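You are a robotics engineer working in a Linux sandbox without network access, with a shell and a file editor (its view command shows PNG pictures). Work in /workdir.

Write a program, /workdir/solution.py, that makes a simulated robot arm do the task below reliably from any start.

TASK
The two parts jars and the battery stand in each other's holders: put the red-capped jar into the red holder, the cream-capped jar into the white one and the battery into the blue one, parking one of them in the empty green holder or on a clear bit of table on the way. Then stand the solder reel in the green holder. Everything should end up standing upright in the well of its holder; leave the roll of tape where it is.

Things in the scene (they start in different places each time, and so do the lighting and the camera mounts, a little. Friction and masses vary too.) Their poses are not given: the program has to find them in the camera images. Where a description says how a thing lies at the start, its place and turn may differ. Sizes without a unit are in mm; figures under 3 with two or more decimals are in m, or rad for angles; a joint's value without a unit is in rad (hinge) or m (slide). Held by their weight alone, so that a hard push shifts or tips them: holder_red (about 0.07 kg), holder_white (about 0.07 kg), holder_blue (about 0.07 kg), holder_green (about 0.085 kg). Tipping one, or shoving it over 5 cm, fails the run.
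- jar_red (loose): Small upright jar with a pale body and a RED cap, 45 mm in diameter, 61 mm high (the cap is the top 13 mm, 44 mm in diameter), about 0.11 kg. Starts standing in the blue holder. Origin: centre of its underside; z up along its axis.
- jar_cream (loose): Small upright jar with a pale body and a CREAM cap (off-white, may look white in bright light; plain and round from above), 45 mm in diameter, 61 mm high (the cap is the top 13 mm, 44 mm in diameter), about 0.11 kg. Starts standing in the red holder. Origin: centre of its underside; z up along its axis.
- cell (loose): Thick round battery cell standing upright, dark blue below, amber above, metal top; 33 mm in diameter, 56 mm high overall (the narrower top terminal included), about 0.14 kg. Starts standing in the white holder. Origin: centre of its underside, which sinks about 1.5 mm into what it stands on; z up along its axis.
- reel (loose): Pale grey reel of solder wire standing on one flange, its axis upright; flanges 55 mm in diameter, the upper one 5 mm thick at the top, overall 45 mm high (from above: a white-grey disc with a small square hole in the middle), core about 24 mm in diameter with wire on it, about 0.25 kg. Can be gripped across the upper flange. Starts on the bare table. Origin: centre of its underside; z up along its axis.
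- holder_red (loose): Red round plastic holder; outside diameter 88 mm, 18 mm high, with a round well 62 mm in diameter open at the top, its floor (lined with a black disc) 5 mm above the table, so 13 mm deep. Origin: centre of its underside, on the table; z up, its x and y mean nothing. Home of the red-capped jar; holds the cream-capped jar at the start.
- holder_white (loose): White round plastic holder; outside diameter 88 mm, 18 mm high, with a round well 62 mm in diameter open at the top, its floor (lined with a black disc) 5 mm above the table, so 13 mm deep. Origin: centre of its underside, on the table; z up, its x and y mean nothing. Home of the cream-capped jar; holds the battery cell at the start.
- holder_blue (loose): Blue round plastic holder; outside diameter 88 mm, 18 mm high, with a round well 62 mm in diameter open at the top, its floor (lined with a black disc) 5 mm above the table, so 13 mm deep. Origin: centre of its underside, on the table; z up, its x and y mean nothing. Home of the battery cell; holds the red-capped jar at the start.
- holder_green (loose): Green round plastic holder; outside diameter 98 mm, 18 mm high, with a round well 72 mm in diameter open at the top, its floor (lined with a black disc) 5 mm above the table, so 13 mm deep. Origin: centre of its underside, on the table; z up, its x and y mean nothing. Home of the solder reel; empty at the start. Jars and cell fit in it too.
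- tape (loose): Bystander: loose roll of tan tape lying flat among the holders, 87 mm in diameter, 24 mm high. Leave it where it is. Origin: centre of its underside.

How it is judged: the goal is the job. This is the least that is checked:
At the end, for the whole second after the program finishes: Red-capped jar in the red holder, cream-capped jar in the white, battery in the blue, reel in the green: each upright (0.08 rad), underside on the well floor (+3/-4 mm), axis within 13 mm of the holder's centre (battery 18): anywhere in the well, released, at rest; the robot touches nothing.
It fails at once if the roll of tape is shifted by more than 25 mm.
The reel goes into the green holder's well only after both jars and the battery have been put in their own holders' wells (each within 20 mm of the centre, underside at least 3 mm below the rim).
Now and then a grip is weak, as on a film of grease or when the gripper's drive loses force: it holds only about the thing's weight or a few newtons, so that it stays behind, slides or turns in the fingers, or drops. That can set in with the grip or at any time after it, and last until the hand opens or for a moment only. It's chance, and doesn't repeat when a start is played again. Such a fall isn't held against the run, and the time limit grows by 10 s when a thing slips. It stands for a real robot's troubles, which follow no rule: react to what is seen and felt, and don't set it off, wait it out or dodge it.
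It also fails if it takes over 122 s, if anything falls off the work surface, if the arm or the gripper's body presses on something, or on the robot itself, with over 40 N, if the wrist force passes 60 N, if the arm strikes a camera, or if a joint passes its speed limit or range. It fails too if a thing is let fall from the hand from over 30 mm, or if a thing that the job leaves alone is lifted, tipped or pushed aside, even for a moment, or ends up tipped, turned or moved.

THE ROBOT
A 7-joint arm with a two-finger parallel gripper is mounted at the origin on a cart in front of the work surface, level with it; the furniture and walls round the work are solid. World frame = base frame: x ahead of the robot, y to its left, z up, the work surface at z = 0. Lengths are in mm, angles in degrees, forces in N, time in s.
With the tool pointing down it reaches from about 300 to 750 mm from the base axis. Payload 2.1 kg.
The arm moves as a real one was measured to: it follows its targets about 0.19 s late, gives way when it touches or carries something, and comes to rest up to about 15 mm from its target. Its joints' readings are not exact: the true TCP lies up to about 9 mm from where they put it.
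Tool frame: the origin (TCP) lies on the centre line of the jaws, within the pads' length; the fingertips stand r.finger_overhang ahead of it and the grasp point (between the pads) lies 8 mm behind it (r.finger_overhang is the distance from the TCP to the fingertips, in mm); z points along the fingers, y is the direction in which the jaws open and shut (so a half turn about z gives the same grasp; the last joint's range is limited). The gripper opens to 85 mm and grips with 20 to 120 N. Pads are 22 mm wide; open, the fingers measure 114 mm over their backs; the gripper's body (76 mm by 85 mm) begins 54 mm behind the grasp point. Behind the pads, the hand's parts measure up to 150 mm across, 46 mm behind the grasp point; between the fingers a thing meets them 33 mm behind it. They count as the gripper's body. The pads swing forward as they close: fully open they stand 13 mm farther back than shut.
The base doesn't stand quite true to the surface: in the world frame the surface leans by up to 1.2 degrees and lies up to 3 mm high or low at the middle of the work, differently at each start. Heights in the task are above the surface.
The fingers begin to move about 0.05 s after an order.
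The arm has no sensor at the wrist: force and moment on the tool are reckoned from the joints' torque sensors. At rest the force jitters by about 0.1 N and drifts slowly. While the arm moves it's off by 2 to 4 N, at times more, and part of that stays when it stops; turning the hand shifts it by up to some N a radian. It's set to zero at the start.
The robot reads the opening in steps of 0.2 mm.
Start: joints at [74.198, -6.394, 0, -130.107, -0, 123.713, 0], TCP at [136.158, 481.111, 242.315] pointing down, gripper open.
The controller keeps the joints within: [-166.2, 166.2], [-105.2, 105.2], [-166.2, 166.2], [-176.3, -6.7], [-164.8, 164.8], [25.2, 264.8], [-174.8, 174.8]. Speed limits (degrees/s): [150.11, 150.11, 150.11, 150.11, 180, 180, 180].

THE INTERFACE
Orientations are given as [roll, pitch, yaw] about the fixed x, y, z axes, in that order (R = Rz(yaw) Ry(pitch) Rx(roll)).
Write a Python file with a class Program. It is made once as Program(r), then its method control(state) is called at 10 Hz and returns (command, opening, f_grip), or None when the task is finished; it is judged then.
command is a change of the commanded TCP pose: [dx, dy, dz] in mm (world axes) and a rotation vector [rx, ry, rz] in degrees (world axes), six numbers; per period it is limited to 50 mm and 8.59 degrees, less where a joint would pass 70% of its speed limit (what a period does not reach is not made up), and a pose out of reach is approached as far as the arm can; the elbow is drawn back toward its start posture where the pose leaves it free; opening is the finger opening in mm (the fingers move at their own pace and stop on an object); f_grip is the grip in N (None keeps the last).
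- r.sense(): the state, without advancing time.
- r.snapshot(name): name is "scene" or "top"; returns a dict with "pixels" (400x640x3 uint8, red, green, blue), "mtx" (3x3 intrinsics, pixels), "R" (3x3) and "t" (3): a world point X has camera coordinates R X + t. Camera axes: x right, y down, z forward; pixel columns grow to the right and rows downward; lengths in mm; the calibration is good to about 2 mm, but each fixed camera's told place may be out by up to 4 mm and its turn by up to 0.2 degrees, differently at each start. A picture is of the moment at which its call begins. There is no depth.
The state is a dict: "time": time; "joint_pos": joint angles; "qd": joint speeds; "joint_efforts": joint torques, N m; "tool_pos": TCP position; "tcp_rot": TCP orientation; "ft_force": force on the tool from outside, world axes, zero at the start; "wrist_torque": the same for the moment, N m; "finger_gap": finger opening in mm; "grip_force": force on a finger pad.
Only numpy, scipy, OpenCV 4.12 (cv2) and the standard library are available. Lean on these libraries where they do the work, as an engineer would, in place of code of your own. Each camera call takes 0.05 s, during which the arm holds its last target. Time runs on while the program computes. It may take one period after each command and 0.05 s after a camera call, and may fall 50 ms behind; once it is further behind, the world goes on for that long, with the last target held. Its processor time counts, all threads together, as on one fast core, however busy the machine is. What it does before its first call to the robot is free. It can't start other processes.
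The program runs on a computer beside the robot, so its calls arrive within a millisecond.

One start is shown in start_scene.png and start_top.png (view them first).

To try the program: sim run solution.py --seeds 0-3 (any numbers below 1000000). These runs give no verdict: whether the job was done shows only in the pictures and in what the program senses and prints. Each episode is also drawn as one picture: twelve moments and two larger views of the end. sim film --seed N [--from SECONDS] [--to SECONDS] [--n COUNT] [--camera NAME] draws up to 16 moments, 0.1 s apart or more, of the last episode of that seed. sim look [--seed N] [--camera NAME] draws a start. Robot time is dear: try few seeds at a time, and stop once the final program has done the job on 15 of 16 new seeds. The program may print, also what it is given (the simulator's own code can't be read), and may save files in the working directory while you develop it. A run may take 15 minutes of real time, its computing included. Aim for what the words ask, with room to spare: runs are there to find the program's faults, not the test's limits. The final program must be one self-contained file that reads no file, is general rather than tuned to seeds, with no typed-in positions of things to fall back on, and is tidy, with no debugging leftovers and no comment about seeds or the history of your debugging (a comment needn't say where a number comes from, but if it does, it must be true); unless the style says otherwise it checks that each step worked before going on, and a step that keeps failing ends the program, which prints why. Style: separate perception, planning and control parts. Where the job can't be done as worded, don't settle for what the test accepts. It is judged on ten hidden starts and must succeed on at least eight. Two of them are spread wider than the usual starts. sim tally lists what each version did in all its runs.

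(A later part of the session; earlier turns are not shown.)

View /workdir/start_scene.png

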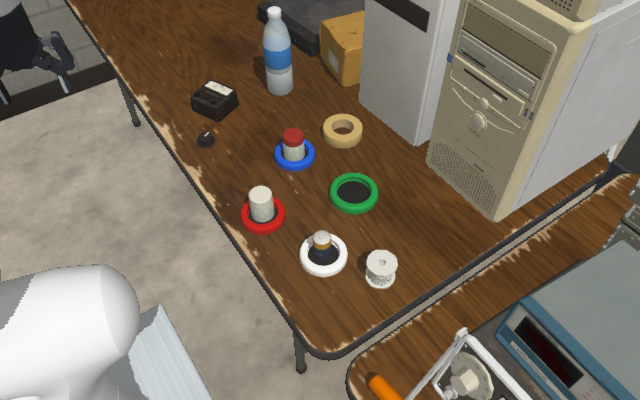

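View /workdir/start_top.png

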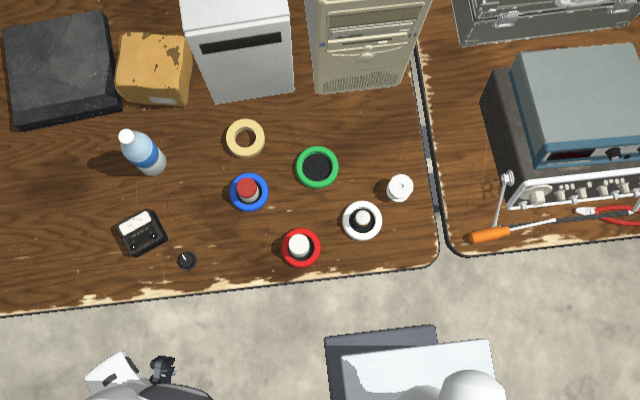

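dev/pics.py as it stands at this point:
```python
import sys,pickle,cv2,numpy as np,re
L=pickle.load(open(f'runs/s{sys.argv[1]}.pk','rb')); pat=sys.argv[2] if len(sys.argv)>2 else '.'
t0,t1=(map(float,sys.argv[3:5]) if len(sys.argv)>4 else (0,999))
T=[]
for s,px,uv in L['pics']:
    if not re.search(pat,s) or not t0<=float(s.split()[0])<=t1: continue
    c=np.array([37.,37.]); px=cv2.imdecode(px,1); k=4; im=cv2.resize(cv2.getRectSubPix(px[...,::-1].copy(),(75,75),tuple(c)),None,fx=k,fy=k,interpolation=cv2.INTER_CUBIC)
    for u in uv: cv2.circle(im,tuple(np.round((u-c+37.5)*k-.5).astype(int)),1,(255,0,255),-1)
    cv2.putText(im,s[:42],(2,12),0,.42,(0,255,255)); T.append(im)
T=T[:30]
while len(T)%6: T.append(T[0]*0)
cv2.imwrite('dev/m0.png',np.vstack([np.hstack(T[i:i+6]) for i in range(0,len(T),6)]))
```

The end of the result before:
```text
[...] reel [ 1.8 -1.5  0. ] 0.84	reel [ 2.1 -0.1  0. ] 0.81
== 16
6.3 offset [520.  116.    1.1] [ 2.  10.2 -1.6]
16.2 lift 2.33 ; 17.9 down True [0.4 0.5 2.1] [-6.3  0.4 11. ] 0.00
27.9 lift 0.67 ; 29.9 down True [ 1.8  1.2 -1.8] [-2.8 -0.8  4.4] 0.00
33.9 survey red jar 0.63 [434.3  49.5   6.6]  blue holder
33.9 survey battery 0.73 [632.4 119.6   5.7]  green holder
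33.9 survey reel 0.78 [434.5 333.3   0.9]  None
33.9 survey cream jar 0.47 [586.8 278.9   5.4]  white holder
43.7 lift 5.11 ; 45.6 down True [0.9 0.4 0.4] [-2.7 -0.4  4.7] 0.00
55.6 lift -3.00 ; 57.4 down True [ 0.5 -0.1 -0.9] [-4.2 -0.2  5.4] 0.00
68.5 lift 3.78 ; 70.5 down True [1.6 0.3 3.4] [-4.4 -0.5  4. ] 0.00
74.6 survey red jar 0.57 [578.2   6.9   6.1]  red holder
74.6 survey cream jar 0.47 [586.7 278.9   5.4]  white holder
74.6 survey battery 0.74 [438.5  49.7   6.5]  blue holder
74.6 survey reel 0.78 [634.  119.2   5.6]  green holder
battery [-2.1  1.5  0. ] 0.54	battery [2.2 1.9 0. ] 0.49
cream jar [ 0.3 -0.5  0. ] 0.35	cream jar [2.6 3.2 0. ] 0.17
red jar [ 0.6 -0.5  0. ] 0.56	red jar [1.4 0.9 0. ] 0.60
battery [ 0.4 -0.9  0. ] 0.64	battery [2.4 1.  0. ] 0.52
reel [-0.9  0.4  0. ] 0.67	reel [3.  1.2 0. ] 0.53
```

```bash
cd /workdir; cat > dev/tr.py <<'E'
import sys,pickle,numpy as np
np.set_printoptions(suppress=True,precision=1,linewidth=200,sign=' ')
L=pickle.load(open(f'runs/s{sys.argv[1]}.pk','rb'))
for st,ref,tip,b in L['trace']:
    if float(sys.argv[2])<=st['time']<=float(sys.argv[3]): print(f"{st['time']:.2f}",ref,tip-ref,b[:3],st['ft_force'],round(st['finger_gap'],1),round(st['grip_force']),st['joint_pos'].round())
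E
python3 dev/tr.py 11 36 43.5;  awk '$1>21.5 && $1<28' runs/s13.log; python3 dev/pics.py 11 'held|resting' 35.5 45
```

View /workdir/dev/m0.png

```text
36.08 [ 554.4  255.9   56. ] [ 38.5 -26.7  -2.6] [  0.7 -10.9   6.5] [-0.4 -0.5 -0.6] 43.7 61 [  13.   30.    7. -110.   -2.  144.  -25.]
36.23 [ 546.   259.6   56. ] [ 31.5 -19.9  -5.3] [  1.1 -10.6   8. ] [-1.  -0.1 -0.2] 43.7 61 [  13.   29.    8. -112.   -2.  144.  -26.]
36.38 [ 543.1  260.9   56. ] [ 21.5 -14.2  -4.4] [ 1.2 -9.7  8.9] [-0.4 -0.3 -0.3] 43.7 61 [  14.   28.    9. -114.   -2.  145.  -28.]
36.53 [ 543.1  260.9   56. ] [ 11.5 -10.1  -1.9] [ 1.  -8.2  8.9] [-0.4  0.1 -0.9] 43.7 61 [  14.   26.    9. -116.   -2.  146.  -29.]
36.68 [ 543.1  260.9   56. ] [ 5.6 -8.3  0.3] [ 0.4 -6.2  8.3] [-0.1 -0.5 -0.5] 43.7 61 [  15.   25.    9. -118.   -2.  146.  -29.]
36.83 [ 543.1  260.9   56. ] [ 3.2 -7.2  1.4] [-0.5 -4.1  7.6] [ 0.1 -1.9 -1.4] 43.7 61 [  15.   25.    9. -119.   -2.  147.  -29.]
36.98 [ 543.1  260.9   56. ] [ 2.3 -5.8  1.1] [-1.1 -2.8  7.5] [-0.2 -1.4 -1.6] 43.7 61 [  15.   25.    9. -119.   -2.  147.  -30.]
37.13 [ 543.1  260.9   56. ] [ 1.3 -3.9  0.5] [-1.2 -2.2  7.6] [-0.7 -1.  -1.1] 43.7 61 [  15.   25.    9. -119.   -2.  147.  -30.]
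37.28 [ 542.7  261.4   56. ] [ 0.6 -2.3  0.1] [-0.9 -2.3  7.7] [ 0.  -0.9 -0.4] 43.7 61 [  15.   25.    9. -119.   -2.  148.  -30.]
37.43 [ 542.7  261.4   54.5] [ 0.1 -0.9  1.5] [-0.8 -2.5  7.6] [ 0.  -0.2 -0.6] 43.7 61 [  16.   25.    9. -119.   -2.  148.  -30.]
37.53 [ 542.7  261.4   51.5] [ 0.2 -0.7  4.5] [-0.9 -2.2  7.5] [-0.2 -0.5 -0.6] 43.7 61 [  16.   25.    9. -119.   -2.  148.  -30.]
37.63 [ 542.7  261.4   47. ] [ 0.4 -1.   8.8] [-1.1 -1.8  7.1] [ 0.  -0.2 -0.1] 43.7 61 [  16.   25.    8. -119.   -2.  148.  -30.]
37.73 [ 542.7  261.4   42. ] [ 0.2 -1.5 13. ] [-1.1 -1.2  6.3] [-0.2 -0.3 -0.7] 43.7 61 [  16.   25.    8. -119.   -2.  148.  -30.]
37.83 [ 542.7  261.4   40. ] [-0.6 -2.3 13.6] [-0.7 -0.5  4.8] [-0.8 -0.3  0.4] 43.7 61 [  16.   25.    8. -120.   -2.  148.  -30.]
37.93 [ 542.7  261.4   38. ] [-1.9 -2.9 13.4] [ 0.2  0.4  3. ] [-0.9 -1.   0.6] 43.7 61 [  17.   25.    8. -120.   -2.  149.  -30.]
38.03 [ 542.7  261.4   36. ] [-2.9 -3.  12.2] [ 1.2  1.3  1.4] [-1.1  0.2 -0.5] 43.7 61 [  17.   25.    8. -120.   -2.  149.  -30.]
38.13 [ 542.7  261.4   34. ] [-3.3 -2.7 10.3] [ 2.2  1.9  0.5] [-0.6 -0.3  0.9] 43.7 61 [  17.   26.    7. -120.   -2.  150.  -30.]
38.23 [ 542.7  261.4   32. ] [-3.8 -2.4  8.2] [ 3.4  2.5  0.4] [-1.1  0.1 -0.3] 43.7 61 [  17.   26.    7. -120.   -2.  150.  -30.]
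38.33 [ 542.7  261.4   30. ] [-4.2 -2.3  6.2] [ 4.7  3.1  0.7] [-0.6  0.1  0.2] 43.7 61 [  17.   26.    7. -120.   -1.  151.  -30.]
38.43 [ 542.7  261.4   34.5] [-4.4 -2.4 -1.6] [ 6.   3.8  1.1] [-1.9 -0.1  4.6] 43.7 62 [  17.   27.    7. -120.   -1.  151.  -30.]
38.58 [ 542.7  261.4   38. ] [-2.3 -1.1 -5.3] [ 6.   3.8  0.5] [-1.4 -0.9  1.4] 43.7 61 [  18.   27.    7. -120.   -1.  151.  -31.]
38.68 [ 542.7  261.4   41.4] [-1.1 -0.5 -8.4] [ 5.9  3.8  0.5] [-0.9 -1.1 -0.5] 43.7 61 [  18.   27.    7. -120.   -1.  151.  -31.]
38.78 [ 542.7  261.4   43. ] [ 0.4  0.1 -8.8] [ 5.5  3.6  1.3] [-0.8 -0.4 -0.2] 43.7 61 [  18.   27.    7. -119.   -1.  151.  -31.]
38.88 [ 542.7  261.4   43. ] [ 2.2  0.9 -7.5] [ 4.5  3.2  2.7] [-1.4 -0.9  0.3] 43.7 61 [  18.   27.    7. -119.   -1.  151.  -31.]
38.98 [ 542.7  261.4   43. ] [ 3.8  1.7 -6.2] [ 3.   2.5  4.2] [-1.5 -0.5 -0.3] 43.7 61 [  18.   27.    6. -119.   -1.  151.  -31.]
39.08 [ 542.7  261.4   43. ] [ 4.9  2.3 -5.4] [ 1.4  1.7  5.7] [-1.3 -1.  -0.6] 43.7 61 [  18.   27.    6. -119.   -0.  151.  -31.]
39.18 [ 542.7  261.4   43. ] [ 4.9  2.4 -5.2] [ 0.1  1.1  7.2] [-1.1 -0.6 -0.4] 43.7 61 [  18.   27.    6. -119.   -0.  151.  -31.]
39.28 [ 542.7  261.4   43. ] [ 4.2  2.1 -5.2] [-0.8  0.6  8.7] [-1.1 -0.3 -0.4] 43.7 61 [  18.   27.    6. -119.   -0.  151.  -31.]
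39.38 [ 542.7  261.4   43. ] [ 3.2  1.6 -4.6] [-1.4  0.3  9.9] [-1.4 -0.4 -0.6] 43.7 61 [  18.   27.    6. -119.   -0.  150.  -31.]
39.48 [ 543.4  262.7   43. ] [ 1.8 -0.1 -3.4] [-2.   0.  10.5] [-0.7 -0.8 -1.2] 43.7 61 [  19.   27.    6. -119.   -0.  150.  -31.]
39.58 [ 544.1  263.9   43. ] [ 0.9 -1.6 -1.6] [-2.6 -0.2 10.4] [-0.7 -1.1 -0.5] 43.7 61 [  19.   27.    6. -119.    0.  150.  -31.]
39.68 [ 544.1  263.9   41.5] [ 0.8 -1.4  1.5] [-3.1 -0.2 10. ] [-0.9 -0.6 -0.7] 43.7 61 [  19.   26.    6. -119.    0.  149.  -31.]
39.78 [ 544.1  263.9   38.5] [ 0.5 -0.9  5.4] [-3.1 -0.2  9.5] [-1.  -0.4 -0.8] 43.7 61 [  19.   26.    6. -119.    0.  149.  -31.]
39.88 [ 544.1  263.9   36.5] [ 0.1 -0.2  7.4] [-3.  -0.3  8.8] [-1.2 -0.4 -0.8] 43.7 61 [  19.   26.    5. -119.    0.  149.  -31.]
39.98 [ 544.1  263.9   34.5] [-0.2  0.2  9.4] [-2.9 -0.4  7.3] [-0.9 -0.3 -0.5] 43.7 61 [  19.   26.    5. -119.    0.  149.  -31.]
40.08 [ 544.1  263.9   32.5] [-0.2  0.2 11.3] [-2.8 -0.4  5.2] [-0.8 -0.4 -0.5] 43.7 61 [  19.   26.    5. -119.    0.  149.  -31.]
40.18 [ 544.1  263.9   30.5] [-0.5 -0.2 12.4] [-2.6 -0.2  3.1] [-1.1 -0.  -0.7] 43.7 61 [  20.   26.    5. -119.    0.  149.  -31.]
40.28 [ 544.1  263.9   28.5] [-1.5 -0.9 12. ] [-1.9  0.2  1.5] [-0.1  0.  -0.1] 43.7 61 [  20.   27.    5. -119.    1.  149.  -31.]
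40.38 [ 544.1  263.9   26.5] [-3.1 -1.8 10.3] [-0.7  0.9  0.7] [-1.4 -0.7  0.3] 43.7 61 [  20.   27.    5. -119.    1.  149.  -32.]
40.48 [ 544.1  263.9   24.5] [-5.  -2.6  8.1] [ 1.1  1.8  0.6] [-0.4  0.3 -0.5] 43.7 61 [  20.   27.    5. -119.    1.  149.  -32.]
40.58 [ 544.1  263.9   33.5] [-4.4 -1.9 -1.6] [ 2.1  2.1 -1. ] [ 0.3  0.2  3.6] 43.7 61 [  20.   27.    5. -119.    1.  149.  -32.]
40.73 [ 544.1  263.9   37. ] [-3.2 -1.1 -5.6] [ 2.6  2.2 -2.6] [-0.6 -0.2  0.5] 43.7 61 [  20.   28.    5. -119.    1.  150.  -32.]
40.83 [ 544.1  263.9   40.4] [ -3.6  -1.2 -10.5] [ 3.8  2.6 -1.6] [-0.2 -1.1 -0.1] 43.7 61 [  20.   28.    5. -119.    1.  150.  -32.]
40.93 [ 544.1  263.9   42. ] [ -3.3  -1.3 -12. ] [ 4.7  3.   0.5] [-0.3 -0.8  0.3] 43.7 61 [  20.   28.    5. -119.    1.  150.  -32.]
41.03 [ 544.1  263.9   42. ] [ -2.1  -1.  -11.1] [ 4.9  3.2  2.8] [-0.5 -0.6 -0.2] 43.7 61 [  20.   28.    5. -118.    1.  150.  -32.]
41.13 [ 544.1  263.9   42. ] [ 0.1 -0.2 -9.5] [ 4.2  3.   5.2] [-0.7 -1.2 -0.3] 43.7 61 [  20.   28.    4. -118.    1.  150.  -32.]
41.23 [ 544.1  263.9   42. ] [ 2.   0.7 -7.8] [ 3.2  2.5  7. ] [-0.7 -1.5 -1.6] 43.7 61 [  20.   28.    4. -118.    1.  150.  -32.]
41.33 [ 544.1  263.9   42. ] [ 3.1  1.3 -6. ] [ 2.1  2.   8.3] [-0.2 -1.3 -0.6] 43.7 61 [  20.   28.    4. -118.    1.  150.  -32.]
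41.43 [ 544.1  263.9   42. ] [ 3.9  1.8 -4.1] [ 0.8  1.4  9. ] [-0.8 -1.3 -1.3] 43.7 61 [  20.   27.    4. -118.    1.  150.  -32.]
41.53 [ 544.1  263.9   42. ] [ 4.7  2.3 -2.2] [-0.8  0.6  9.1] [-1.2 -0.6 -0.8] 43.7 61 [  20.   27.    4. -118.    1.  150.  -32.]
41.63 [ 544.5  264.2   42. ] [ 4.9  2.4 -0.7] [-2.5 -0.2  9. ] [-0.9 -0.5 -0.5] 43.7 61 [  20.   27.    4. -118.    1.  150.  -32.]
41.73 [ 545.   264.5   42. ] [ 4.8  2.2  0.1] [-4.2 -1.   8.8] [-0.8 -0.6 -1.2] 43.7 61 [  20.   27.    4. -118.    1.  150.  -32.]
41.83 [ 545.   264.5   40.5] [ 4.6  2.   1.6] [-5.6 -1.6  8.9] [-1.  -0.6 -0.8] 43.7 61 [  21.   27.    4. -118.    1.  150.  -32.]
41.93 [ 545.   264.5   37.5] [ 3.9  1.7  4.1] [-6.5 -2.   9.1] [-0.4 -0.4 -0.2] 43.7 61 [  21.   27.    4. -118.    1.  150.  -32.]
42.03 [ 545.   264.5   35.5] [ 2.8  1.1  5.3] [-6.9 -2.2  9.1] [-0.5  0.3 -0.5] 43.7 61 [  21.   27.    4. -118.    1.  150.  -32.]
42.13 [ 545.   264.5   33.5] [ 1.4  0.5  6.2] [-6.9 -2.1  8.9] [-0.3  0.1 -0.4] 43.7 61 [  21.   27.    4. -118.    1.  150.  -32.]
42.23 [ 545.   264.5   31.5] [-0.2 -0.2  6.9] [-6.4 -1.9  8.3] [ 0.4 -0.5  0.6] 43.7 61 [  21.   27.    4. -119.    1.  150.  -32.]
42.33 [ 545.   264.5   29.5] [-1.5 -0.8  7.8] [-5.7 -1.5  7.4] [ 0.1 -0.5  0.4] 43.7 61 [  21.   27.    4. -119.    1.  150.  -32.]
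42.43 [ 545.   264.5   27.5] [-2.6 -1.3  9. ] [-4.7 -1.   6.1] [ 0.6 -0.4 -0.1] 43.7 61 [  21.   27.    4. -119.    2.  150.  -32.]
42.53 [ 545.   264.5   25.5] [-3.4 -1.7 10.3] [-3.6 -0.5  4.4] [ 0.7 -0.2 -0.2] 43.7 61 [  21.   27.    4. -119.    2.  150.  -32.]
42.63 [ 545.   264.5   23.5] [-4.  -2.  11.3] [-2.3  0.1  2.6] [ 0.3 -0.5  0.6] 43.7 61 [  21.   27.    4. -119.    2.  150.  -32.]
42.73 [ 545.   264.5   21.5] [-5.  -2.4 11. ] [-0.7  0.9  1.2] [ 0.  -0.8  0.3] 43.7 61 [  21.   27.    4. -119.    2.  150.  -32.]
42.83 [ 545.   264.5   19.5] [-5.1 -2.2 12.3] [ 0.7  1.4 -0.9] [ 0.5 -1.   3.8] 43.7 61 [  21.   27.    4. -119.    2.  150.  -32.]
42.93 [ 545.   264.5   17.5] [-5.  -2.1 13.8] [ 1.9  2.  -3.6] [ 0.1 -0.7  1.7] 43.7 61 [  21.   27.    4. -119.    2.  150.  -32.]
43.03 [ 545.   264.5   15.5] [-5.7 -2.4 11.7] [ 3.7  2.7 -4.7] [-0.8 -0.6  1.1] 43.7 61 [  21.   28.    4. -119.    2.  150.  -32.]
43.13 [ 545.   264.5   13.5] [-5.1 -2.1  8.7] [ 4.9  3.2 -4.6] [ 0.6 -0.7  1. ] 43.7 61 [  21.   29.    4. -119.    2.  151.  -32.]
43.23 [ 545.   264.5   22.1] [-2.8 -0.9  0. ] [ 5.   3.1 -6.6] [-3.  -2.5  7.8] 43.7 62 [  21.   29.    4. -119.    2.  151.  -32.]
43.33 [ 545.   264.5   22.1] [-1.4 -0.3 -0.9] [ 5.1  3.  -8.4] [-1.3 -1.3  1.5] 49.5 0 [  21.   29.    4. -118.    2.  152.  -32.]
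43.43 [ 545.   264.5   22.1] [-1.9 -0.7 -4.8] [ 6.   3.5 -6.4] [-0.6 -1.4  0.1] 64.2 0 [  21.   29.    4. -118.    2.  152.  -32.]
22.1   settled [ 0.8  0.1 -1.9]
22.4 gap 43.68 61.60
22.4   holder red holder [-0.4 -0.3  0. ] 0.88
22.4 resting cream jar [ 1.7 -1.2  0. ] 0.30
22.4 held at [-1.9  2.1 19.1] planned [-0.  -0.  18.9]
22.4    g 43.68 61.60 [1.8 1.2 0.4] 0.00
22.4 held cream jar -0.11 3.56 0.47
22.4 height 36.00
22.6    g 43.68 61.61 [ 1.2  0.8 -0.6] 3.56
22.6 held cream jar 0.00 0.33 0.60
22.8    g 43.68 61.61 [ 1.8  1.2 -0.5] 3.89
22.8 held cream jar 0.00 0.22 0.59
22.9    g 43.68 61.62 [ 1.3  1.1 -1.2] 4.11
22.9 held cream jar 0.67 -0.11 0.53
23.1    g 43.68 61.62 [ 0.5  0.9 -2.3] 4.00
23.1 held cream jar 0.67 -0.44 0.49
23.2    g 43.68 61.65 [ 1.4  1.5 -2.4] 3.56
23.2 held cream jar 0.33 0.44 0.49
23.4    g 44.50 14.30 [ 0.3  1.3 -1.1] 4.00
23.4 held cream jar 0.33 0.11 0.49
23.4 SLIP the grip on the cream jar is slack
23.4 refuge [426.1  74.    4.4] [  3.3  -0.  -33.4]
23.9   settled [-5.6  0.1  3.1]
23.9 held cream jar 0.22 0.00 0.49
26.0 down False [ 1.3  0.3 -5.3] [-0.1  2.6  6.2] 0.00
27.9   settled [2.8 1.8 2.9]
27.9   holder red holder [ 3.6 -2.6  0. ] 0.85
27.9 resting cream jar [ 4.  -0.6  0. ] 0.60
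27.9 MOVE cream jar [430.1  73.5   4.4] [413.2 308.8   6.5] [ 0. 55.] [ 0. 65.] 0.04
```

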